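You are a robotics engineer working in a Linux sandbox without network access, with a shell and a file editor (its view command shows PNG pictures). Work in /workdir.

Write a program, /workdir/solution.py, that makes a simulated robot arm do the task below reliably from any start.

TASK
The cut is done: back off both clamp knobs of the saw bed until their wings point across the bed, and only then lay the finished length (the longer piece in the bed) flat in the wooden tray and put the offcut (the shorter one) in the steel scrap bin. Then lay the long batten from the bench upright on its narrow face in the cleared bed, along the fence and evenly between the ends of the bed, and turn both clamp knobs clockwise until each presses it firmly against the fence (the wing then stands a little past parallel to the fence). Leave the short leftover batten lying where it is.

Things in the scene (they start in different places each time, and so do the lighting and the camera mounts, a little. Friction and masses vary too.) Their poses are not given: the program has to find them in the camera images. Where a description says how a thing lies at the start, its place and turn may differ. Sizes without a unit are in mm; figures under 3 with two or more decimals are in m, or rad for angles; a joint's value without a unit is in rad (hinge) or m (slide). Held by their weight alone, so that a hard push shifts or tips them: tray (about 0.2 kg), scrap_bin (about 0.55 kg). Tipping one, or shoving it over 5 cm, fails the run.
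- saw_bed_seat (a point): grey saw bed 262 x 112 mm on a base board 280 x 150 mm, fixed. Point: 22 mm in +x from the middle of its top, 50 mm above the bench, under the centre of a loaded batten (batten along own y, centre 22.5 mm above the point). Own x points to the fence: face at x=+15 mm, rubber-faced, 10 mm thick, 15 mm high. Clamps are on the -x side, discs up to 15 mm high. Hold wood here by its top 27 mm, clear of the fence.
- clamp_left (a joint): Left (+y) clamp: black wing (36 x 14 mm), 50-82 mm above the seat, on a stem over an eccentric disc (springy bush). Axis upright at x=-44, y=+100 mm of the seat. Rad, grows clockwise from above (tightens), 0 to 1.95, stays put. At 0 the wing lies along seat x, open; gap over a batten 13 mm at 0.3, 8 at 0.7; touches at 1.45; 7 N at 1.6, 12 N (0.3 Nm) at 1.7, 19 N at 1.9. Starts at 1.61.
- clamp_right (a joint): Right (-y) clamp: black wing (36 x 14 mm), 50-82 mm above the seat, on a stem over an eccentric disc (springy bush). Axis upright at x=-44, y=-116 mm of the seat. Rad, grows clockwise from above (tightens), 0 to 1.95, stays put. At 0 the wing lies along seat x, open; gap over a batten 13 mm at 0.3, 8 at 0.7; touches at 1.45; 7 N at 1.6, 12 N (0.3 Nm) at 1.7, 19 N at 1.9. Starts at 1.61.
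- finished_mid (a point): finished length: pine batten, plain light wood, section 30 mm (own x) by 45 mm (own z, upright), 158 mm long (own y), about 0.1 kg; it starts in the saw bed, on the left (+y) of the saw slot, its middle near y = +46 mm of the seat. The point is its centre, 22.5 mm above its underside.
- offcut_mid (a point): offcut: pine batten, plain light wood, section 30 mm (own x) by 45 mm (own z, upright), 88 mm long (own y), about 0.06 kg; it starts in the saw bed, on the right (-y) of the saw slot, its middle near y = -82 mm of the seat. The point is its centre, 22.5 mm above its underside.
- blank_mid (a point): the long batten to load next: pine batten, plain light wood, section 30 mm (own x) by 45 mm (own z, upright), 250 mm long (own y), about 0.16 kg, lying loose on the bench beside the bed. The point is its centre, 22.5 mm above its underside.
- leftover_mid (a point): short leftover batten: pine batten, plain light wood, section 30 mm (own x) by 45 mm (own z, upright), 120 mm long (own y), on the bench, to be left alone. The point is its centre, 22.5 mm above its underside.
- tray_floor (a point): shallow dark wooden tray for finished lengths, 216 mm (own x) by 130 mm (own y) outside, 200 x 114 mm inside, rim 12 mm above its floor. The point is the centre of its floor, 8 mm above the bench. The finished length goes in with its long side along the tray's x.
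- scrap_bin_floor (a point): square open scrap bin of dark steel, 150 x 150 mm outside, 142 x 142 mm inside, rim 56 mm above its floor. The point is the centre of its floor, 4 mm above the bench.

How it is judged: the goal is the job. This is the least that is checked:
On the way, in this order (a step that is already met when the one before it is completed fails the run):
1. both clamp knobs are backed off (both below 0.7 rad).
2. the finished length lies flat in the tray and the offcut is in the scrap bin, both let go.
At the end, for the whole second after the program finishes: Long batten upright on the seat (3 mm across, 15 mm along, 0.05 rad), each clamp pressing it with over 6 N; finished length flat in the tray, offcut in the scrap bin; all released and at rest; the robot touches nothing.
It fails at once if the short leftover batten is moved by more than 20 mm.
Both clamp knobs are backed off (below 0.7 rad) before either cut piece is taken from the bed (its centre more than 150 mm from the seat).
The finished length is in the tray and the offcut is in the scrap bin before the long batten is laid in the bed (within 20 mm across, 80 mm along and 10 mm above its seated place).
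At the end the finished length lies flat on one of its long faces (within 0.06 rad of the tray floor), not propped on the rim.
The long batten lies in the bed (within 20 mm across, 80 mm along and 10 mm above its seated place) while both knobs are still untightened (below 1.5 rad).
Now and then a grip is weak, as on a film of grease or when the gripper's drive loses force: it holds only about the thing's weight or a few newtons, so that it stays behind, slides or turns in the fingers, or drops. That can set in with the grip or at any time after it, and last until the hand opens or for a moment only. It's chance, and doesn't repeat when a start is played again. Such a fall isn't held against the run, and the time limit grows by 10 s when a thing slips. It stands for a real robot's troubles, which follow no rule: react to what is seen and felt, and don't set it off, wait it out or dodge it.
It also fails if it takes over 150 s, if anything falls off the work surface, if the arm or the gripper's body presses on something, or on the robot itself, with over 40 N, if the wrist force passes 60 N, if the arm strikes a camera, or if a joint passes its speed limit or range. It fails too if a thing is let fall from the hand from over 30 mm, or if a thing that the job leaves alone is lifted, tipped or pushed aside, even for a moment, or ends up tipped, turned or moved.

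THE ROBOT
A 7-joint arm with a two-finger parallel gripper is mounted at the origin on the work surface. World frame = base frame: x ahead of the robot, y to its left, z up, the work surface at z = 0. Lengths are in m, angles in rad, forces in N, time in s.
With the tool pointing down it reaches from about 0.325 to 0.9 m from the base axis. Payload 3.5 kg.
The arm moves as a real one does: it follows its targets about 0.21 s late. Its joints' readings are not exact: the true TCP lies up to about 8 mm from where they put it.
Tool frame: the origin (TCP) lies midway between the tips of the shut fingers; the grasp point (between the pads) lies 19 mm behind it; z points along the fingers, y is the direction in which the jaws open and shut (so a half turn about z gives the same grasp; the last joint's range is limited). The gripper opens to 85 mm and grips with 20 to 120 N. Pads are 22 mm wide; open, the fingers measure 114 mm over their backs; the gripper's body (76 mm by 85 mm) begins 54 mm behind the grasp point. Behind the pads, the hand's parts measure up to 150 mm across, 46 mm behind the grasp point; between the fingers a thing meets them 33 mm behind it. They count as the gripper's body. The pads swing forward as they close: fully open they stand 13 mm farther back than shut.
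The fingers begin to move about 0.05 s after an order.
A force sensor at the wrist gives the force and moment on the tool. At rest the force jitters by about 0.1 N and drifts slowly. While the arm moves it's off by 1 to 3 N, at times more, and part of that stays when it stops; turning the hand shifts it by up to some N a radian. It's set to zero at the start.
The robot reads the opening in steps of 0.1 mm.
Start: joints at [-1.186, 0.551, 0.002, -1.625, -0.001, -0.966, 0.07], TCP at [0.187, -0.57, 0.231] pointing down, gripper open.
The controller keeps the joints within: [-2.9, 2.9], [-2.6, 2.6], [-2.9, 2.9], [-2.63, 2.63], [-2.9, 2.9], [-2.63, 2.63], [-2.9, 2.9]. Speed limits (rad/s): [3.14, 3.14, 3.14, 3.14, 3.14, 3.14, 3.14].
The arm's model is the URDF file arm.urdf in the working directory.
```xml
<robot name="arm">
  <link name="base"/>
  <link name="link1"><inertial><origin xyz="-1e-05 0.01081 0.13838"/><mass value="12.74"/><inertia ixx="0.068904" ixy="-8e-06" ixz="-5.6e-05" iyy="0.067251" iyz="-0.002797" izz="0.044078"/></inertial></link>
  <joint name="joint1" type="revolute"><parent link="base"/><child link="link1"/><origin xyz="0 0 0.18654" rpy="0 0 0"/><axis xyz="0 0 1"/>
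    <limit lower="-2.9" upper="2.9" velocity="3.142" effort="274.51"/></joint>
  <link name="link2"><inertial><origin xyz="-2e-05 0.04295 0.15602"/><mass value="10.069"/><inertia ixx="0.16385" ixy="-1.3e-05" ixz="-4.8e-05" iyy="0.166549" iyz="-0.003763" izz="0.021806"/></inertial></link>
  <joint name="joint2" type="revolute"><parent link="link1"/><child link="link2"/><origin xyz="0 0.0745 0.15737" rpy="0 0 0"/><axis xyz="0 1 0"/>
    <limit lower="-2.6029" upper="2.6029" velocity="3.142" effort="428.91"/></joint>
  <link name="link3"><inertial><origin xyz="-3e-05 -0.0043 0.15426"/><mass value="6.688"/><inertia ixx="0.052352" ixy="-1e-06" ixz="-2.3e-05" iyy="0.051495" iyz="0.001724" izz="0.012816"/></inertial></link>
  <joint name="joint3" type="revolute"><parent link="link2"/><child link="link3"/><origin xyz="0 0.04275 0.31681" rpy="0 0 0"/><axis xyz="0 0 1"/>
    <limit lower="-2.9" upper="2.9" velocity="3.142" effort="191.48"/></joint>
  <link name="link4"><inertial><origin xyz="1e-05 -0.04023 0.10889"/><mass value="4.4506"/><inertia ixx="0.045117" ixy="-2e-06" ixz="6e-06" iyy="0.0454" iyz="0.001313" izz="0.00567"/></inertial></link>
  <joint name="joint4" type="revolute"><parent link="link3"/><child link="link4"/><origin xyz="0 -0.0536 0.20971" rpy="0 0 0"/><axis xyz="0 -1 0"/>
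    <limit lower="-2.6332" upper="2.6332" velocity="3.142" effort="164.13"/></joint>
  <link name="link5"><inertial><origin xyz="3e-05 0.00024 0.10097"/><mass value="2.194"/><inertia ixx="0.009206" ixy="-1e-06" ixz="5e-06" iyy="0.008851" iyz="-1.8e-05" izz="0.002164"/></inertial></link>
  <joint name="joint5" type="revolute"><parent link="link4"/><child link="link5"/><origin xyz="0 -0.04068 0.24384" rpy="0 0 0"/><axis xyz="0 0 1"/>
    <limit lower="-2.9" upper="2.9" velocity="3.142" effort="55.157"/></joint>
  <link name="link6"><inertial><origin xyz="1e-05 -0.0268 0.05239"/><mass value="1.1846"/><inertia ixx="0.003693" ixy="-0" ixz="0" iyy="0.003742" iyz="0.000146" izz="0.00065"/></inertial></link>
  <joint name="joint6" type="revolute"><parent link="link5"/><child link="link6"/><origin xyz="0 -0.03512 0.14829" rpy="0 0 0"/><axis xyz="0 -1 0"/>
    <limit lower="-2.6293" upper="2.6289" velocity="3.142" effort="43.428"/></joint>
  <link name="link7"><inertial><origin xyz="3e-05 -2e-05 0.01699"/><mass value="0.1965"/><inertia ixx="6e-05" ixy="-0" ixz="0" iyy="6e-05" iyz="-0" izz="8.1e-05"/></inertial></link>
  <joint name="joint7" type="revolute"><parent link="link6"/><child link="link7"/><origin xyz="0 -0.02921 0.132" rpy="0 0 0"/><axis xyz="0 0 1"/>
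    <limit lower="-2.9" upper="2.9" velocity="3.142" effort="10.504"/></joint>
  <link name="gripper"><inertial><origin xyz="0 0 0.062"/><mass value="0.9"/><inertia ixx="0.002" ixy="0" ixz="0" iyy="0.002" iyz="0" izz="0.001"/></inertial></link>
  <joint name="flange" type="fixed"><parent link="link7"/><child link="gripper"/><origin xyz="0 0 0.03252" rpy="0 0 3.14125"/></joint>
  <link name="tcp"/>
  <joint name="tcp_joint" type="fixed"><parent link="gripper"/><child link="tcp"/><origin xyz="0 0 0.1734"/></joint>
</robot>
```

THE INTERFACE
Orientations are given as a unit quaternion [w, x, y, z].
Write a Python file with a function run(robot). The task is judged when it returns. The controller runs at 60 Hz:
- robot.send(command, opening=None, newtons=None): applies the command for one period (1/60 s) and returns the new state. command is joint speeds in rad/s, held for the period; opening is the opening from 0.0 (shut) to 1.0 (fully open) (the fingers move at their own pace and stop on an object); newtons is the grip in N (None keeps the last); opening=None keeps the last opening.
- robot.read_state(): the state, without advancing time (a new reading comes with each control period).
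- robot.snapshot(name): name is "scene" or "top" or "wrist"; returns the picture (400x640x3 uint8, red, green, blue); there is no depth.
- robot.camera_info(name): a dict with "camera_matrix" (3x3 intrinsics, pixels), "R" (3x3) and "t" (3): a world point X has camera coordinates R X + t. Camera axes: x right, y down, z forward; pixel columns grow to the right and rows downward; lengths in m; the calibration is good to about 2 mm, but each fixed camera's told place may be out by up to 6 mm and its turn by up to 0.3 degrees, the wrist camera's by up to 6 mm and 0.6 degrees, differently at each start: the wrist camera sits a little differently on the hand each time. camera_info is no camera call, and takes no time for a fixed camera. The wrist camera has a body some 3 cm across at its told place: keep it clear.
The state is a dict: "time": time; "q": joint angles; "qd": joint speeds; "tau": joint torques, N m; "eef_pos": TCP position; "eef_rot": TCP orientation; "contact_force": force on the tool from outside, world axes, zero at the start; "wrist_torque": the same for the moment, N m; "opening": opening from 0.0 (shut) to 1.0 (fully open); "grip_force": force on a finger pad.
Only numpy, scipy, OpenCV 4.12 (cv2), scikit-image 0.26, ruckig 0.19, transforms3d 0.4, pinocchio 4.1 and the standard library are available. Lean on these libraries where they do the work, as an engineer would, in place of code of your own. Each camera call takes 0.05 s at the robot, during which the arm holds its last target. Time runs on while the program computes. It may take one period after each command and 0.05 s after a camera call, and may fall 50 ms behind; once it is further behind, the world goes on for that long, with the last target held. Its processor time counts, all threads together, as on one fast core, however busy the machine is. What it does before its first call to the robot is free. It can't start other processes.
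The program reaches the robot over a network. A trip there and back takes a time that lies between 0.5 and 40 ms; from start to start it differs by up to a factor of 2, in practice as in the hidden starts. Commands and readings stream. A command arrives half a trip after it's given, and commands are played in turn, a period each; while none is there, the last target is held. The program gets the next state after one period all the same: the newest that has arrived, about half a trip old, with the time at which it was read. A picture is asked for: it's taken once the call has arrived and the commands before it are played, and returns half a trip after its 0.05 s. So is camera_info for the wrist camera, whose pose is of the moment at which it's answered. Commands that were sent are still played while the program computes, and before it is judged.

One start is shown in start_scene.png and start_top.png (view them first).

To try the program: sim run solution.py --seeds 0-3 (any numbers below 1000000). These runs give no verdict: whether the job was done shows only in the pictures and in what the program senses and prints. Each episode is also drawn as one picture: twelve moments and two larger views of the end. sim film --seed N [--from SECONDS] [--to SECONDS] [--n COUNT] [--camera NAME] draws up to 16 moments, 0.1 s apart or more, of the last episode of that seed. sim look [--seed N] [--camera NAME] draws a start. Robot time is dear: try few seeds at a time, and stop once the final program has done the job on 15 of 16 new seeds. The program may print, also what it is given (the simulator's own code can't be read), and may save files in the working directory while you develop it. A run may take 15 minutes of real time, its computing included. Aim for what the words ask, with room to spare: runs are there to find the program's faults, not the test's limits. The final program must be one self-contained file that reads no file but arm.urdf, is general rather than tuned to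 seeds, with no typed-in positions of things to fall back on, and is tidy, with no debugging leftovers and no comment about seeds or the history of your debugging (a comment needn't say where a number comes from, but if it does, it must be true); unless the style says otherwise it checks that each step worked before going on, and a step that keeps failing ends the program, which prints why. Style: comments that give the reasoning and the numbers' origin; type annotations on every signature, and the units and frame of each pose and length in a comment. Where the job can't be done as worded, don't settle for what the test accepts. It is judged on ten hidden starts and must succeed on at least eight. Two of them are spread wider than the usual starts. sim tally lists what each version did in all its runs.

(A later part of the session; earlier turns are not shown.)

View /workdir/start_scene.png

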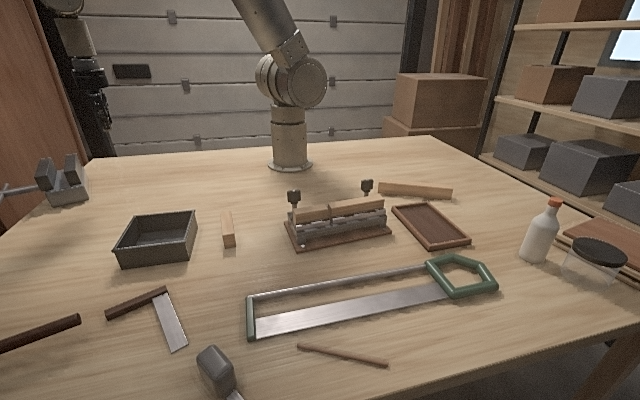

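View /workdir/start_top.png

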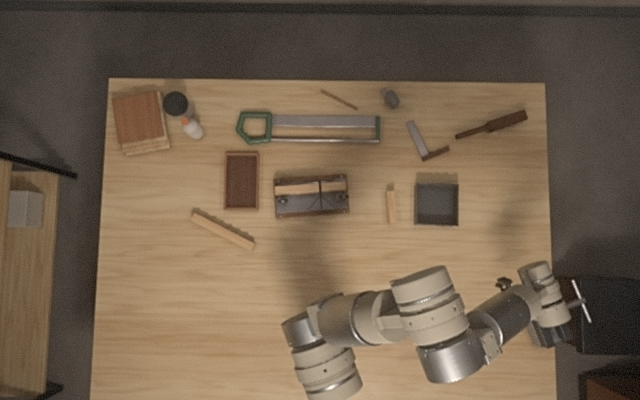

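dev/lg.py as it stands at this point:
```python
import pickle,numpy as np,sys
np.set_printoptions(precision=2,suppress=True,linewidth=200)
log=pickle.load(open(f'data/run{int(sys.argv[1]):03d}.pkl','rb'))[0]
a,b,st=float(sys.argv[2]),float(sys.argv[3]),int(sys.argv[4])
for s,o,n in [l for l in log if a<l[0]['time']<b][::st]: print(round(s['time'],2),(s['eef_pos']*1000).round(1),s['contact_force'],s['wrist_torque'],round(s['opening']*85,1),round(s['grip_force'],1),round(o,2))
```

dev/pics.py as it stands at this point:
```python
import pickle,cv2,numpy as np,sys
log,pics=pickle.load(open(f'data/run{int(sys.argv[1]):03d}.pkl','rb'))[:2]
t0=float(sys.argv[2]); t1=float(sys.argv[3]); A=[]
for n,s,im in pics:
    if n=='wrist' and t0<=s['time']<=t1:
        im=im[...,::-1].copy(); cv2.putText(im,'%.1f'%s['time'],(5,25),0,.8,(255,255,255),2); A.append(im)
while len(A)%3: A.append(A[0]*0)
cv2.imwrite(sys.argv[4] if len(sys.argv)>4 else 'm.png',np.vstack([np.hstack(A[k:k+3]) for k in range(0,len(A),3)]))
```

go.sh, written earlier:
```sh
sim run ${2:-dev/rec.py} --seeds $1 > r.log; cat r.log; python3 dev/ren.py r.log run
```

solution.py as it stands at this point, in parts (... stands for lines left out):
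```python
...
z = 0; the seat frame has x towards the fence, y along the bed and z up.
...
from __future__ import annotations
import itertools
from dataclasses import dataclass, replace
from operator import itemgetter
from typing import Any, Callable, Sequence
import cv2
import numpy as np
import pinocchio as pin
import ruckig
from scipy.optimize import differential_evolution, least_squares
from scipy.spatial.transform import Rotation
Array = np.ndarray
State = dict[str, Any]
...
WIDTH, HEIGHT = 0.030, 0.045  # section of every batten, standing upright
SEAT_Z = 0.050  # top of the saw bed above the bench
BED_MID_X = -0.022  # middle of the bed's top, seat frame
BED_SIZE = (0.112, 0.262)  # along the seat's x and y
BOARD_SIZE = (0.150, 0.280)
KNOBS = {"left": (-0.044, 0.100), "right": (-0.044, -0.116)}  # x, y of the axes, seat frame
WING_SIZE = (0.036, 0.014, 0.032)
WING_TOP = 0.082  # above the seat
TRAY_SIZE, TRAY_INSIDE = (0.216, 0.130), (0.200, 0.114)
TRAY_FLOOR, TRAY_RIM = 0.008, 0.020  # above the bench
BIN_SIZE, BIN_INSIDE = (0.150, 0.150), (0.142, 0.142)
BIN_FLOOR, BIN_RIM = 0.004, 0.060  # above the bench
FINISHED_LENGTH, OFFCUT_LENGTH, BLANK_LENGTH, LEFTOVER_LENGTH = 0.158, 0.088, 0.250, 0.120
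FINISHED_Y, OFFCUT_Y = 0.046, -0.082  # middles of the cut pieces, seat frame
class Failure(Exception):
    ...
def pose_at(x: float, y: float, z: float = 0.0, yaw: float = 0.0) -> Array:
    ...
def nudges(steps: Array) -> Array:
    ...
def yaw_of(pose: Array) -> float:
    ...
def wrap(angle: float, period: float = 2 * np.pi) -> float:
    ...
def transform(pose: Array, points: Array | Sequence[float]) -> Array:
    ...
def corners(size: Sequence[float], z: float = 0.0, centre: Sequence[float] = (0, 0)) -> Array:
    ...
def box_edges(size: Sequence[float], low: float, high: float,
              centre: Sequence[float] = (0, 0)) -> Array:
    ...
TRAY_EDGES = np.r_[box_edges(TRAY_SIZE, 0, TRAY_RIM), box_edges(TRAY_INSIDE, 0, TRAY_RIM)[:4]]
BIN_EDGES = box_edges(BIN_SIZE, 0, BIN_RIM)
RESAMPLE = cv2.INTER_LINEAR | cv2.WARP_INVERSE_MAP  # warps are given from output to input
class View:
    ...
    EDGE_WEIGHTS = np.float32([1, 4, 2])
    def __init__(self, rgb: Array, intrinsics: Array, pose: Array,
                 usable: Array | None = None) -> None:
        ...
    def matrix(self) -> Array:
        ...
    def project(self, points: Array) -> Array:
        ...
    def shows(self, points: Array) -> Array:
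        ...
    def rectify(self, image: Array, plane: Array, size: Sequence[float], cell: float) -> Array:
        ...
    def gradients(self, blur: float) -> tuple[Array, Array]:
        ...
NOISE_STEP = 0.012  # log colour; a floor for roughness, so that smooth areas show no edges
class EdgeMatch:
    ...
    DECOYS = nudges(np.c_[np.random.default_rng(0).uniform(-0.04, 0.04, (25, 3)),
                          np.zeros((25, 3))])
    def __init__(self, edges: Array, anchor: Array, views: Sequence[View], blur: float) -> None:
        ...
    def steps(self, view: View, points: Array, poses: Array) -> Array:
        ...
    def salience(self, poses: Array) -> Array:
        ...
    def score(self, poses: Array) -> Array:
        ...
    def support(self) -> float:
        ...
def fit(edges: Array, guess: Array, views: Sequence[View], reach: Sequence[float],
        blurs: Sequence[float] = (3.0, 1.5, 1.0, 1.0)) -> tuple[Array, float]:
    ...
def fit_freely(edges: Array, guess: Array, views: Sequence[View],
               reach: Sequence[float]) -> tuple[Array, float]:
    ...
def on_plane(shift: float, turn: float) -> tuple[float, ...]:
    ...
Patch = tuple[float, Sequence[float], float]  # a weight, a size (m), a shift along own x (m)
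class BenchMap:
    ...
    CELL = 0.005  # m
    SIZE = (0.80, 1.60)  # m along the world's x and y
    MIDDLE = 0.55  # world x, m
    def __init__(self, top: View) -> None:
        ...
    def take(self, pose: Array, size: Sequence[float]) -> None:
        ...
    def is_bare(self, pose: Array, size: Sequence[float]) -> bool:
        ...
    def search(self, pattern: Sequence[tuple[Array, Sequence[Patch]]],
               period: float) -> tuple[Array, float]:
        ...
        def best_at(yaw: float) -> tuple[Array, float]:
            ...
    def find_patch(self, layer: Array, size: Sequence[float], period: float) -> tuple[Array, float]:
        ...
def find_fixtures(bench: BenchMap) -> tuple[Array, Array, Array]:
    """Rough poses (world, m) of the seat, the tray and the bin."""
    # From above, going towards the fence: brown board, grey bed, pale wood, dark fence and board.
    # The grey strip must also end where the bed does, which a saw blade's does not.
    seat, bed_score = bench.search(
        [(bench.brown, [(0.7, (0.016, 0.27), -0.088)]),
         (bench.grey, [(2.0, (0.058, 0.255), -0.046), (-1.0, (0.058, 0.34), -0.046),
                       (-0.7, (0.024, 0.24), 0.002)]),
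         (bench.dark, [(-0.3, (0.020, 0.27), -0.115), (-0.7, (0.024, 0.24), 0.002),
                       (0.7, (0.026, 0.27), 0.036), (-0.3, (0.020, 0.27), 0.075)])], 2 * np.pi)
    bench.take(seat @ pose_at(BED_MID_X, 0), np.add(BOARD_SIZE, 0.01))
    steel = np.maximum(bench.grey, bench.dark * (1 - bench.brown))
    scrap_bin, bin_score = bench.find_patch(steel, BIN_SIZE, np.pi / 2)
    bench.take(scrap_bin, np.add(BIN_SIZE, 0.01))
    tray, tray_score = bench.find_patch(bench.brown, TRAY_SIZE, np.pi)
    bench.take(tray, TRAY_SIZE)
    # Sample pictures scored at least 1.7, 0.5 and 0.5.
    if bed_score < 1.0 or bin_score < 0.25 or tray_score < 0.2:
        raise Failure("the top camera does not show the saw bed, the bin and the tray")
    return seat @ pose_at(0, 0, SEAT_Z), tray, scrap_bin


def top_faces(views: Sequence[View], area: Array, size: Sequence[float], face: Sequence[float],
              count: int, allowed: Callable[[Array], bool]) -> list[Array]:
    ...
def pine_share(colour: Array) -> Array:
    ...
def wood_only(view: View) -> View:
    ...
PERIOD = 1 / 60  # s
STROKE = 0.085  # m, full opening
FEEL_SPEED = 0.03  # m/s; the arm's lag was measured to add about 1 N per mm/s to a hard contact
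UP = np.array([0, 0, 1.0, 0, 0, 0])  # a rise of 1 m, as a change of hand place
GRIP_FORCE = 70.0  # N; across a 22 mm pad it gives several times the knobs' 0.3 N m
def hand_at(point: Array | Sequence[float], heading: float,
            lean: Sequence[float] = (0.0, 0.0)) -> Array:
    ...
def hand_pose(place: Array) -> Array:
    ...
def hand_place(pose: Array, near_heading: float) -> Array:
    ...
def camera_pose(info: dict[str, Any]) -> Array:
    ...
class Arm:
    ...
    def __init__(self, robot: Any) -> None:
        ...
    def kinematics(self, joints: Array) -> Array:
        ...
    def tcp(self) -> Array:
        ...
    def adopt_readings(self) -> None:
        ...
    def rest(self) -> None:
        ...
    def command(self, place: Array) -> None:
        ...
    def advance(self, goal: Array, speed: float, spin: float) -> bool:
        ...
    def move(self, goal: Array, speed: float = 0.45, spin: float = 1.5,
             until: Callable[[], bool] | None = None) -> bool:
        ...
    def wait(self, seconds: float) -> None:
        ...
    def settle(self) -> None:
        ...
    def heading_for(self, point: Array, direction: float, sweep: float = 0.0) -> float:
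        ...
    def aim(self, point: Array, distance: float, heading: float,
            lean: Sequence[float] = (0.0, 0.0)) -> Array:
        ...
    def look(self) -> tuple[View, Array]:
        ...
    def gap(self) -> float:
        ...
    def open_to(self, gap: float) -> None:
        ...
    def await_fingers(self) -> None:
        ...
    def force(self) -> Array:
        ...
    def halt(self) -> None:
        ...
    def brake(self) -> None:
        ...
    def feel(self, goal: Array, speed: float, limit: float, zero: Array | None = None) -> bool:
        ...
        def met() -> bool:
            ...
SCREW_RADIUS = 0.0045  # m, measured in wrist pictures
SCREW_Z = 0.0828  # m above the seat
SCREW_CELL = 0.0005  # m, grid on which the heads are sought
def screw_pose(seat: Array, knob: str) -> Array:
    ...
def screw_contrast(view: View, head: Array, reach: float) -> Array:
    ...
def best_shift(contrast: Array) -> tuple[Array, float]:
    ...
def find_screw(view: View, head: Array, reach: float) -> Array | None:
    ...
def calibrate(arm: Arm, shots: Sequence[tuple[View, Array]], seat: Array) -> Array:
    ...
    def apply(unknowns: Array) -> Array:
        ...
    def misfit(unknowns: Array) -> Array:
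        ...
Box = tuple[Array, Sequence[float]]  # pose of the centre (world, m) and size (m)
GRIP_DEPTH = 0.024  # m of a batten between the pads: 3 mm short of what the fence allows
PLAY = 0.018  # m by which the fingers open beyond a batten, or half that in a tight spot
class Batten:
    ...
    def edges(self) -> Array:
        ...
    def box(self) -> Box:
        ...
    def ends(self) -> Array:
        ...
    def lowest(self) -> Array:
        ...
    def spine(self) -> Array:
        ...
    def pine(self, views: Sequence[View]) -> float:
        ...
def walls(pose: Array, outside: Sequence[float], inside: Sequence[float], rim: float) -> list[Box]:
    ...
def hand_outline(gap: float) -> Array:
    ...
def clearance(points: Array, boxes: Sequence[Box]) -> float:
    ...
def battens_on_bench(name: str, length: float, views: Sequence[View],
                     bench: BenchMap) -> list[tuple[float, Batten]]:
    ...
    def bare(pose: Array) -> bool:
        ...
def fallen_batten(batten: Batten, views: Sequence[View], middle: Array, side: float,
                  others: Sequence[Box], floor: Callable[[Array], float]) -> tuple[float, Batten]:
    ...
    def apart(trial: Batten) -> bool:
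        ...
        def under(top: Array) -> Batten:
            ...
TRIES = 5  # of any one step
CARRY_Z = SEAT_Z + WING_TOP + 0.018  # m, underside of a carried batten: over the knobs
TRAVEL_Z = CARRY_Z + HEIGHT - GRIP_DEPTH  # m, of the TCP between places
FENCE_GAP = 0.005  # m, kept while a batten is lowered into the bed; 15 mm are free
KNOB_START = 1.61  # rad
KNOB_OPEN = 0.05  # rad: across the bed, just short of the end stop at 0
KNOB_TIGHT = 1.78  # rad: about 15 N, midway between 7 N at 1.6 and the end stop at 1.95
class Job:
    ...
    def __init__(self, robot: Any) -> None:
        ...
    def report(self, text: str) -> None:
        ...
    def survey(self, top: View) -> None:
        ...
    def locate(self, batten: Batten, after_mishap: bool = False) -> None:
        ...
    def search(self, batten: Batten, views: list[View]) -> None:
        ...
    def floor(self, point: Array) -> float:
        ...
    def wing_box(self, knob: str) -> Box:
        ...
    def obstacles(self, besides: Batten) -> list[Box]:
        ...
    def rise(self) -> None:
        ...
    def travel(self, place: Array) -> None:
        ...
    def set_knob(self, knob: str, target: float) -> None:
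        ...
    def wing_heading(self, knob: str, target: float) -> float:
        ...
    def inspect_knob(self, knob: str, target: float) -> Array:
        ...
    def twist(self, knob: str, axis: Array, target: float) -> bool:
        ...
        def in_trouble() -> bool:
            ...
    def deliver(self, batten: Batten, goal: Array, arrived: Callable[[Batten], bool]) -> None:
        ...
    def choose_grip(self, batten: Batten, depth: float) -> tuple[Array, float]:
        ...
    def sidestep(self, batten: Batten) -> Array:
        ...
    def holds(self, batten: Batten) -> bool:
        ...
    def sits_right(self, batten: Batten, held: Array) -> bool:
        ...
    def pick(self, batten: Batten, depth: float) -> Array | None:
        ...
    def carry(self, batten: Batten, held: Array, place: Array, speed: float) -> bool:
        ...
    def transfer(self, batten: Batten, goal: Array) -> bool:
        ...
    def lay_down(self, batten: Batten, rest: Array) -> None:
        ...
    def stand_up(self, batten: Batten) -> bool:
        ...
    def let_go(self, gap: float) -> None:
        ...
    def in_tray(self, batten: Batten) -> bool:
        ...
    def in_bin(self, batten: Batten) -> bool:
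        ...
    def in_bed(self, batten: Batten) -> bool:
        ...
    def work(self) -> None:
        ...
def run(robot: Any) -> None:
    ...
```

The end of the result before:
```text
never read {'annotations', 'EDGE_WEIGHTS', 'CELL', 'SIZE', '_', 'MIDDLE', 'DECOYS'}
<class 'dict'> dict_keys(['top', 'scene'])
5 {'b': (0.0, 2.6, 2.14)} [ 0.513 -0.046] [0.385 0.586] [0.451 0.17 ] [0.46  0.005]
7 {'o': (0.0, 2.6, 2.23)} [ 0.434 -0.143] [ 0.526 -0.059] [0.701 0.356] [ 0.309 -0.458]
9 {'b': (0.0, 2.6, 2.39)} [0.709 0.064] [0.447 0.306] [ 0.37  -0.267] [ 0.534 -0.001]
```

```bash
cd /workdir && cat > dev/sc.py <<'EOF'
import pickle,glob
src=open('solution.py').read().replace("    if bed_score < 1.0","    SC.append((bed_score,bin_score,tray_score))\n    if bed_score < 1.0"); SC=[]
exec(src)
for f in sorted(glob.glob('data/fixed*.pkl')):
    d=pickle.load(open(f,'rb'))['top']
    im,ci=d if isinstance(d,(tuple,list)) else (d['im'],d['ci'])
    find_fixtures(BenchMap(View(im,np.array(ci['camera_matrix']),camera_pose(ci))))
print(np.min(SC,0),np.median(SC,0))
EOF
python3 dev/sc.py; bash dev/go.sh 21-23
```

```text
[1.77741683 0.51687622 0.54703575] [2.12569928 0.74428853 0.80750978]
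seed 21: ran (134.64 s, 8.76 s of it while the program computed)
  peaks (forces smoothed over 0.04 s; joint_speed as a share of its limit): {'wrist_N': 19.38, 'joint_speed': 0.64}
  printed:
     27.2 s  the left knob is seen at 0.05 rad
     35.4 s  the right knob is seen at 0.05 rad
     52.4 s  the finished length is seen in place
     60.8 s  the grip on the offcut did not hold
     66.3 s  the offcut is found 0.001 m from where it was expected
     74.2 s  the grip on the offcut did not hold
     79.7 s  the offcut is found 0.000 m from where it was expected
     98.1 s  the offcut is seen in place
    115.0 s  the long batten is seen in place
    123.4 s  the left knob is seen at 1.77 rad
    131.9 s  the right knob is seen at 1.76 rad
    133.1 s  done; the knobs were tightened with left 0.23 N m, right 0.24 N m
    data/run_1799216473215115030.pkl
seed 22: ran (108.26 s, 4.36 s of it while the program computed)
  peaks (forces smoothed over 0.04 s; joint_speed as a share of its limit): {'wrist_N': 10.63, 'joint_speed': 0.62}
  printed:
     27.0 s  the left knob is seen at 0.05 rad
     35.2 s  the right knob is seen at 0.04 rad
     52.5 s  the finished length is seen in place
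     71.3 s  the offcut is seen in place
     88.7 s  the long batten is seen in place
     97.0 s  the left knob is seen at 1.76 rad
    105.5 s  the right knob is seen at 1.76 rad
    106.8 s  done; the knobs were tightened with left 0.24 N m, right 0.23 N m
    data/run_1799216445150550647.pkl
seed 23: ran (108.92 s, 4.43 s of it while the program computed)
  peaks (forces smoothed over 0.04 s; joint_speed as a share of its limit): {'wrist_N': 13.59, 'joint_speed': 0.63}
  printed:
     27.2 s  the left knob is seen at 0.06 rad
     35.5 s  the right knob is seen at 0.06 rad
     52.4 s  the finished length is seen in place
     70.8 s  the offcut is seen in place
     89.2 s  the long batten is seen in place
     97.5 s  the left knob is seen at 1.77 rad
    106.0 s  the right knob is seen at 1.76 rad
    107.3 s  done; the knobs were tightened with left 0.24 N m, right 0.23 N m
    data/run_1799216442423469336.pkl
seed 21 drawn, picture: /workdir/pics/film_62_21.png
seed 22 drawn, picture: /workdir/pics/film_62_22.png
seed 23 drawn, picture: /workdir/pics/film_62_23.png
3 run
```

```bash
cd /workdir && python3 dev/lg.py 21 56.5 61.5 6; python3 dev/lg.py 21 69.5 75 6; cat dev/hook.py; python3 dev/pics.py 21 53 90
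```

View /workdir/m.png

```text
56.52 [ 615.9 -173.8  105.4] [-1.5  -0.73  0.02] [ 0.02 -0.05 -0.03] 48.0 0.0 0.56
56.62 [ 615.7 -173.8  104.9] [-1.4  -0.65  0.02] [ 0.02 -0.04 -0.02] 48.0 0.0 0.56
56.72 [ 615.7 -173.8  104.4] [-1.35 -0.78  0.06] [ 0.03 -0.04 -0.03] 48.0 0.0 0.56
56.82 [ 615.7 -173.9  103.1] [-1.39 -0.38 -0.04] [ 0.02 -0.05 -0.03] 48.0 0.0 0.56
56.92 [ 615.4 -173.8  100.4] [-1.27 -0.26  0.03] [ 0.02 -0.04 -0.02] 48.0 0.0 0.56
57.02 [ 615.3 -173.8   97.4] [-1.31 -0.57 -0.15] [ 0.02 -0.04 -0.02] 48.0 0.0 0.56
57.12 [ 615.2 -173.8   94.4] [-1.25 -0.62  0.07] [ 0.02 -0.04 -0.03] 48.0 0.0 0.56
57.22 [ 615.3 -173.8   91.5] [-1.36 -0.78 -0.02] [ 0.03 -0.04 -0.02] 48.0 0.0 0.56
57.32 [ 615.3 -173.8   88.5] [-1.28 -0.68  0.18] [ 0.03 -0.04 -0.02] 48.0 0.0 0.56
57.42 [ 615.3 -173.8   85.6] [-1.43 -0.62  0.22] [ 0.02 -0.04 -0.02] 48.0 0.0 0.56
57.52 [ 615.3 -173.8   82.6] [-1.23 -0.65  0.33] [ 0.02 -0.03 -0.03] 48.0 0.0 0.56
57.62 [ 615.3 -173.8   79.6] [-1.36 -0.57  0.13] [ 0.02 -0.04 -0.03] 48.0 0.0 0.56
57.72 [ 615.3 -173.7   76.6] [-1.28 -0.3  -0.13] [ 0.03 -0.04 -0.03] 48.0 0.0 0.56
57.82 [ 615.2 -173.7   73.6] [-1.   -0.22 -0.05] [ 0.03 -0.03 -0.03] 48.0 0.0 0.56
57.92 [ 615.1 -173.7   70.7] [-1.46 -0.72 -0.19] [ 0.02 -0.04 -0.02] 48.0 0.0 0.56
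58.02 [ 615.  -173.7   68.9] [-1.4  -0.68  0.04] [ 0.03 -0.04 -0.02] 48.0 0.0 0.56
58.12 [ 615.2 -173.7   68.5] [-1.28 -0.66 -0.  ] [ 0.02 -0.04 -0.02] 48.0 0.0 0.56
58.22 [ 615.3 -173.8   68.5] [-1.14 -0.64  0.09] [ 0.02 -0.03 -0.02] 48.0 0.0 0.56
58.32 [ 615.3 -173.7   68.4] [-1.29 -0.67  0.23] [ 0.02 -0.03 -0.03] 48.0 0.0 0.0
58.42 [ 615.3 -173.7   68.3] [-1.32 -0.67 -0.05] [ 0.01 -0.04 -0.02] 36.1 0.0 0.0
58.52 [ 614.8 -173.7   68.6] [-2.96 -0.57  0.09] [ 0.02  0.11 -0.03] 28.5 71.4 0.0
58.62 [ 615.1 -173.8   68.5] [-3.13 -0.11  7.02] [ 0.12  0.3  -0.01] 28.5 72.2 0.0
58.72 [ 615.  -173.7   68.3] [-1.81 -0.43  2.85] [ 0.01 -0.02  0.01] 29.4 30.5 0.0
58.82 [ 615.  -173.7   68.1] [-1.57 -0.59 -0.03] [ 0.03 -0.02 -0.03] 29.9 2.1 0.0
58.92 [ 614.4 -173.5   68.9] [-1.26 -0.64 -0.38] [ 0.03 -0.06 -0.02] 29.9 1.7 0.0
59.02 [ 614.3 -173.6   72.4] [-1.51 -0.36 -0.7 ] [ 0.03 -0.03 -0.03] 29.9 1.5 0.0
59.12 [ 615.  -173.7   77. ] [-1.02 -0.41 -0.25] [ 0.03 -0.02 -0.02] 29.9 1.3 0.0
59.22 [ 615.1 -173.7   81.2] [-1.41 -0.7  -0.77] [ 0.02  0.03 -0.01] 28.5 36.4 0.0
59.32 [ 615.1 -173.7   84.9] [-1.87 -0.53 -0.8 ] [ 0.04  0.07 -0.01] 27.7 73.5 0.0
59.42 [ 615.2 -173.8   87. ] [-1.88 -0.37 -0.93] [ 0.03  0.11 -0.01] 27.7 73.5 0.0
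59.52 [ 615.2 -173.7   87.6] [-1.85 -0.31 -0.81] [ 0.03  0.07 -0.02] 27.7 73.6 0.0
59.62 [ 615.2 -173.7   87.7] [-1.71 -0.53 -0.84] [ 0.03  0.05 -0.02] 27.7 73.6 0.0
59.72 [ 615.2 -173.7   87.8] [-1.72 -0.54 -0.86] [ 0.03  0.04 -0.02] 27.7 73.6 0.0
59.82 [ 615.2 -173.7   87.9] [-1.75 -0.48 -0.8 ] [ 0.03  0.06 -0.01] 27.7 73.6 0.0
59.92 [ 615.2 -173.7   88. ] [-1.8  -0.45 -0.8 ] [ 0.04  0.07 -0.01] 27.7 73.6 0.0
60.16 [ 615.2 -173.7   88.1] [-1.8  -0.5  -0.85] [ 0.01  0.1  -0.01] 27.7 73.5 0.0
60.26 [ 615.2 -173.7   88.1] [-1.92 -0.55 -1.  ] [ 0.02  0.1  -0.01] 27.7 73.5 0.0
60.36 [ 615.2 -173.7   88.1] [-1.86 -0.54 -0.74] [ 0.02  0.1  -0.01] 27.7 73.6 0.0
60.46 [ 615.2 -173.8   87.4] [-3.23 -0.48  0.69] [0.1  0.44 0.04] 27.7 73.7 0.0
60.56 [ 615.2 -173.9   85.2] [-3.48 -0.58  0.47] [0.09 0.47 0.05] 27.7 73.7 0.0
60.66 [ 615.2 -173.8   82.8] [-3.35 -0.31  0.68] [0.08 0.42 0.05] 27.7 73.7 0.0
60.76 [ 615.2 -173.8   81.2] [-5.48  1.29 10.36] [0.35 0.85 0.09] 27.7 74.9 0.0
60.86 [ 615.2 -173.8   81.2] [-6.88  3.21 18.74] [0.76 1.08 0.1 ] 27.7 76.0 0.56
60.96 [ 615.6 -173.7   79.9] [-1.46 -0.41 -0.16] [ 0.06 -0.02 -0.03] 34.8 0.0 0.56
61.06 [ 616.1 -174.    80.6] [-0.96 -0.62  0.54] [ 0.01 -0.06 -0.03] 47.6 0.0 0.56
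61.16 [ 615.2 -173.7   80.1] [-1.52 -0.46 -0.44] [ 0.03 -0.   -0.02] 48.0 0.0 0.56
61.26 [ 615.4 -173.8   80.7] [-1.15 -0.63  0.27] [ 0.02 -0.04 -0.02] 48.0 0.0 0.56
61.36 [ 615.1 -173.7   80.7] [-1.22 -0.56 -0.08] [ 0.02 -0.04 -0.03] 48.0 0.0 0.56
61.46 [ 614.3 -173.4   82.1] [-1.4  -0.6  -0.67] [ 0.03 -0.04 -0.02] 48.0 0.0 0.56
69.52 [ 609.2 -174.9  175.2] [-1.49  0.02 -1.24] [ 0.04 -0.06 -0.02] 48.0 0.0 0.56
69.62 [ 613.4 -174.   170.5] [-0.93 -0.92 -0.15] [ 0.03 -0.06 -0.03] 48.0 0.0 0.56
69.72 [ 616.2 -173.8  169.7] [-1.72 -0.47 -0.23] [ 0.03 -0.03 -0.03] 48.0 0.0 0.56
69.82 [ 618.3 -174.4  165.3] [-1.16 -0.83  1.33] [ 0.02 -0.05 -0.03] 48.0 0.0 0.56
69.92 [ 617.7 -174.3  151.6] [-1.69  0.05  0.26] [ 0.02 -0.04 -0.03] 48.0 0.0 0.56
70.02 [ 616.3 -173.8  132.9] [-1.29 -0.88 -0.5 ] [ 0.02 -0.04 -0.03] 48.0 0.0 0.56
70.12 [ 615.2 -173.6  116.8] [-1.43  0.01 -1.02] [ 0.02 -0.03 -0.02] 48.0 0.0 0.56
70.22 [ 615.  -173.5  108.2] [-0.96 -0.98 -0.77] [ 0.02 -0.04 -0.03] 48.0 0.0 0.56
70.32 [ 615.9 -173.8  106.1] [-1.13 -0.79  0.1 ] [ 0.02 -0.04 -0.02] 48.0 0.0 0.56
70.42 [ 616.4 -174.   105.8] [-1.14 -0.67  0.11] [ 0.02 -0.05 -0.02] 48.0 0.0 0.56
70.52 [ 616.4 -173.9  105.4] [-1.28 -0.61  0.09] [ 0.02 -0.03 -0.02] 48.0 0.0 0.56
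70.62 [ 616.2 -173.9  104.9] [-1.29 -0.46 -0.02] [ 0.03 -0.04 -0.02] 48.0 0.0 0.56
70.72 [ 616.2 -173.9  104.5] [-1.19 -0.44  0.03] [ 0.02 -0.03 -0.03] 48.0 0.0 0.56
70.82 [ 616.2 -173.9  103.1] [-1.32 -0.49  0.38] [ 0.02 -0.04 -0.02] 48.0 0.0 0.56
70.92 [ 616.  -173.8  100.4] [-0.99 -0.41  0.19] [ 0.02 -0.04 -0.03] 48.0 0.0 0.56
71.02 [ 615.8 -173.8   97.3] [-1.03 -1.02  0.21] [ 0.02 -0.03 -0.02] 48.0 0.0 0.56
71.12 [ 615.8 -173.8   94.4] [-1.24 -0.81 -0.12] [ 0.02 -0.04 -0.02] 48.0 0.0 0.56
71.22 [ 615.8 -173.8   91.5] [-1.43 -0.72  0.35] [ 0.02 -0.04 -0.03] 48.0 0.0 0.56
71.32 [ 615.8 -173.8   88.5] [-1.46 -0.58  0.31] [ 0.03 -0.04 -0.03] 48.0 0.0 0.56
71.42 [ 615.8 -173.8   85.6] [-1.32 -0.77 -0.03] [ 0.02 -0.04 -0.03] 48.0 0.0 0.56
71.52 [ 615.8 -173.8   82.6] [-1.16 -0.75  0.05] [ 0.03 -0.04 -0.03] 48.0 0.0 0.56
71.62 [ 615.8 -173.8   79.6] [-0.81 -0.62  0.16] [ 0.01 -0.03 -0.03] 48.0 0.0 0.56
71.72 [ 615.8 -173.7   76.6] [-1.16 -0.41 -0.05] [ 0.02 -0.03 -0.02] 48.0 0.0 0.56
71.82 [ 615.8 -173.7   73.6] [-1.31 -0.36  0.33] [ 0.02 -0.03 -0.02] 48.0 0.0 0.56
71.92 [ 615.7 -173.7   70.7] [-1.13 -0.65  0.15] [ 0.03 -0.04 -0.03] 48.0 0.0 0.56
72.02 [ 615.5 -173.7   68.9] [-1.39 -0.65 -0.38] [ 0.03 -0.03 -0.02] 48.0 0.0 0.56
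72.12 [ 615.7 -173.7   68.5] [-1.18 -0.8  -0.03] [ 0.02 -0.03 -0.02] 48.0 0.0 0.56
72.22 [ 615.8 -173.8   68.5] [-1.23 -0.86  0.04] [ 0.03 -0.03 -0.02] 48.0 0.0 0.56
72.32 [ 615.8 -173.8   68.4] [-1.25 -0.69  0.06] [ 0.03 -0.04 -0.02] 48.0 0.0 0.0
72.42 [ 615.8 -173.7   68.3] [-1.28 -0.87 -0.07] [ 0.02 -0.03 -0.02] 36.1 0.0 0.0
72.52 [ 615.  -173.8   68.7] [-3.07 -0.59  0.65] [0.09 0.26 0.02] 28.5 71.6 0.0
72.62 [ 615.  -173.9   68.6] [-4.98  0.81 10.83] [0.29 0.68 0.02] 28.5 73.0 0.0
72.72 [ 615.  -173.9   68.6] [-3.85  0.71  7.98] [0.28 0.5  0.04] 28.5 72.7 0.0
72.82 [ 615.  -173.9   68.6] [-3.44  0.55  6.59] [0.23 0.45 0.05] 28.5 72.5 0.0
72.92 [ 614.8 -173.8   68.9] [-1.05 -0.37 -1.13] [ 0.02 -0.05 -0.03] 28.5 71.6 0.0
73.02 [ 614.8 -173.7   72.3] [-1.46 -0.06 -0.84] [ 0.04 -0.04 -0.02] 28.5 71.6 0.0
73.12 [ 615.  -173.9   76.8] [-1.91 -0.6  -1.4 ] [0.04 0.16 0.01] 28.5 71.6 0.0
73.22 [ 615.1 -173.9   80.7] [-3.77 -0.04 -1.18] [0.12 0.51 0.06] 28.5 71.4 0.0
73.32 [ 615.  -173.9   79.7] [-2.79 -0.31 -0.2 ] [0.09 0.31 0.03] 28.5 71.5 0.0
73.42 [ 615.1 -173.9   77.8] [-3.28 -0.59  0.89] [0.07 0.48 0.06] 28.5 71.5 0.0
73.52 [ 615.  -173.9   75.7] [-3.31 -0.54  0.74] [0.08 0.44 0.05] 28.5 71.5 0.0
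73.62 [ 615.  -173.9   73.7] [-3.5  -0.46  1.02] [0.09 0.48 0.06] 28.5 71.5 0.0
73.72 [ 615.  -174.    71.7] [-3.96 -0.62  1.1 ] [0.1  0.57 0.07] 28.5 71.5 0.0
73.82 [ 615.  -174.    69.7] [-4.39 -0.62  0.65] [0.11 0.61 0.08] 28.5 71.5 0.0
73.92 [ 615.  -174.    68.6] [-4.75  0.2   4.16] [0.2  0.67 0.1 ] 28.5 72.1 0.0
74.02 [ 615.  -174.    68.6] [-5.88  0.46  4.31] [0.25 0.93 0.13] 28.5 72.0 0.0
74.12 [ 615.  -174.    68.6] [-6.5   0.57  5.13] [0.3  1.06 0.14] 28.5 72.1 0.0
74.22 [ 615.  -174.    68.6] [-6.62  0.68  5.77] [0.31 1.09 0.14] 28.5 72.1 0.56
74.32 [ 617.2 -174.1   68.4] [ 0.52 -0.95  0.09] [-0.01 -0.19 -0.02] 38.1 0.0 0.56
74.42 [ 616.9 -173.9   68.5] [-0.52 -0.67  0.14] [ 0.02 -0.1  -0.03] 48.0 0.0 0.56
74.52 [ 616.1 -174.    68.4] [-1.15 -0.56  0.13] [ 0.02 -0.04 -0.02] 48.0 0.0 0.56
74.62 [ 615.8 -173.8   68.4] [-1.22 -0.38 -0.11] [ 0.03 -0.04 -0.02] 48.0 0.0 0.56
74.72 [ 615.5 -173.9   68.5] [-0.99 -0.61  0.11] [ 0.01 -0.04 -0.02] 48.0 0.0 0.56
74.82 [ 614.  -173.4   69.7] [-1.37 -0.48 -1.11] [ 0.03 -0.03 -0.02] 48.0 0.0 0.56
74.92 [ 612.9 -173.3   78.5] [-1.07 -0.59 -1.13] [ 0.03 -0.03 -0.03] 48.0 0.0 0.56
import copy
EV=[]
def _hook():
    ol=Arm.look; last=[]
    def look(s,*a,**k):
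        r=ol(s,*a,**k); last.append(r[0]); return r
    Arm.look=look
    def wrapm(name):
        o=getattr(Job,name)
        def f(s,*a,**kw):
            n=len(last); pre=[copy.deepcopy(vars(x)) if isinstance(x,Batten) else (None if isinstance(x,View) else copy.deepcopy(x)) for x in a]
            try: return o(s,*a,**kw)
            finally:
                EV.append(dict(name=name,t=s.arm.state['time'],args=pre,views=[(v.rgb,v.intrinsics,v.pose.copy(),v.usable>0) for v in last[n:]],tcp=s.arm.tcp(),mount=s.arm.mount,
                  world={k:getattr(s,k,None) for k in('seat','tray','bin')},battens=[copy.deepcopy(vars(b)) for b in getattr(s,'battens',[])],
                  top=(a[0].rgb,a[0].intrinsics,a[0].pose) if name=='survey' else None))
        setattr(Job,name,f)
    for n in ('survey','locate','sits_right','inspect_knob'): wrapm(n)
_hook()
```

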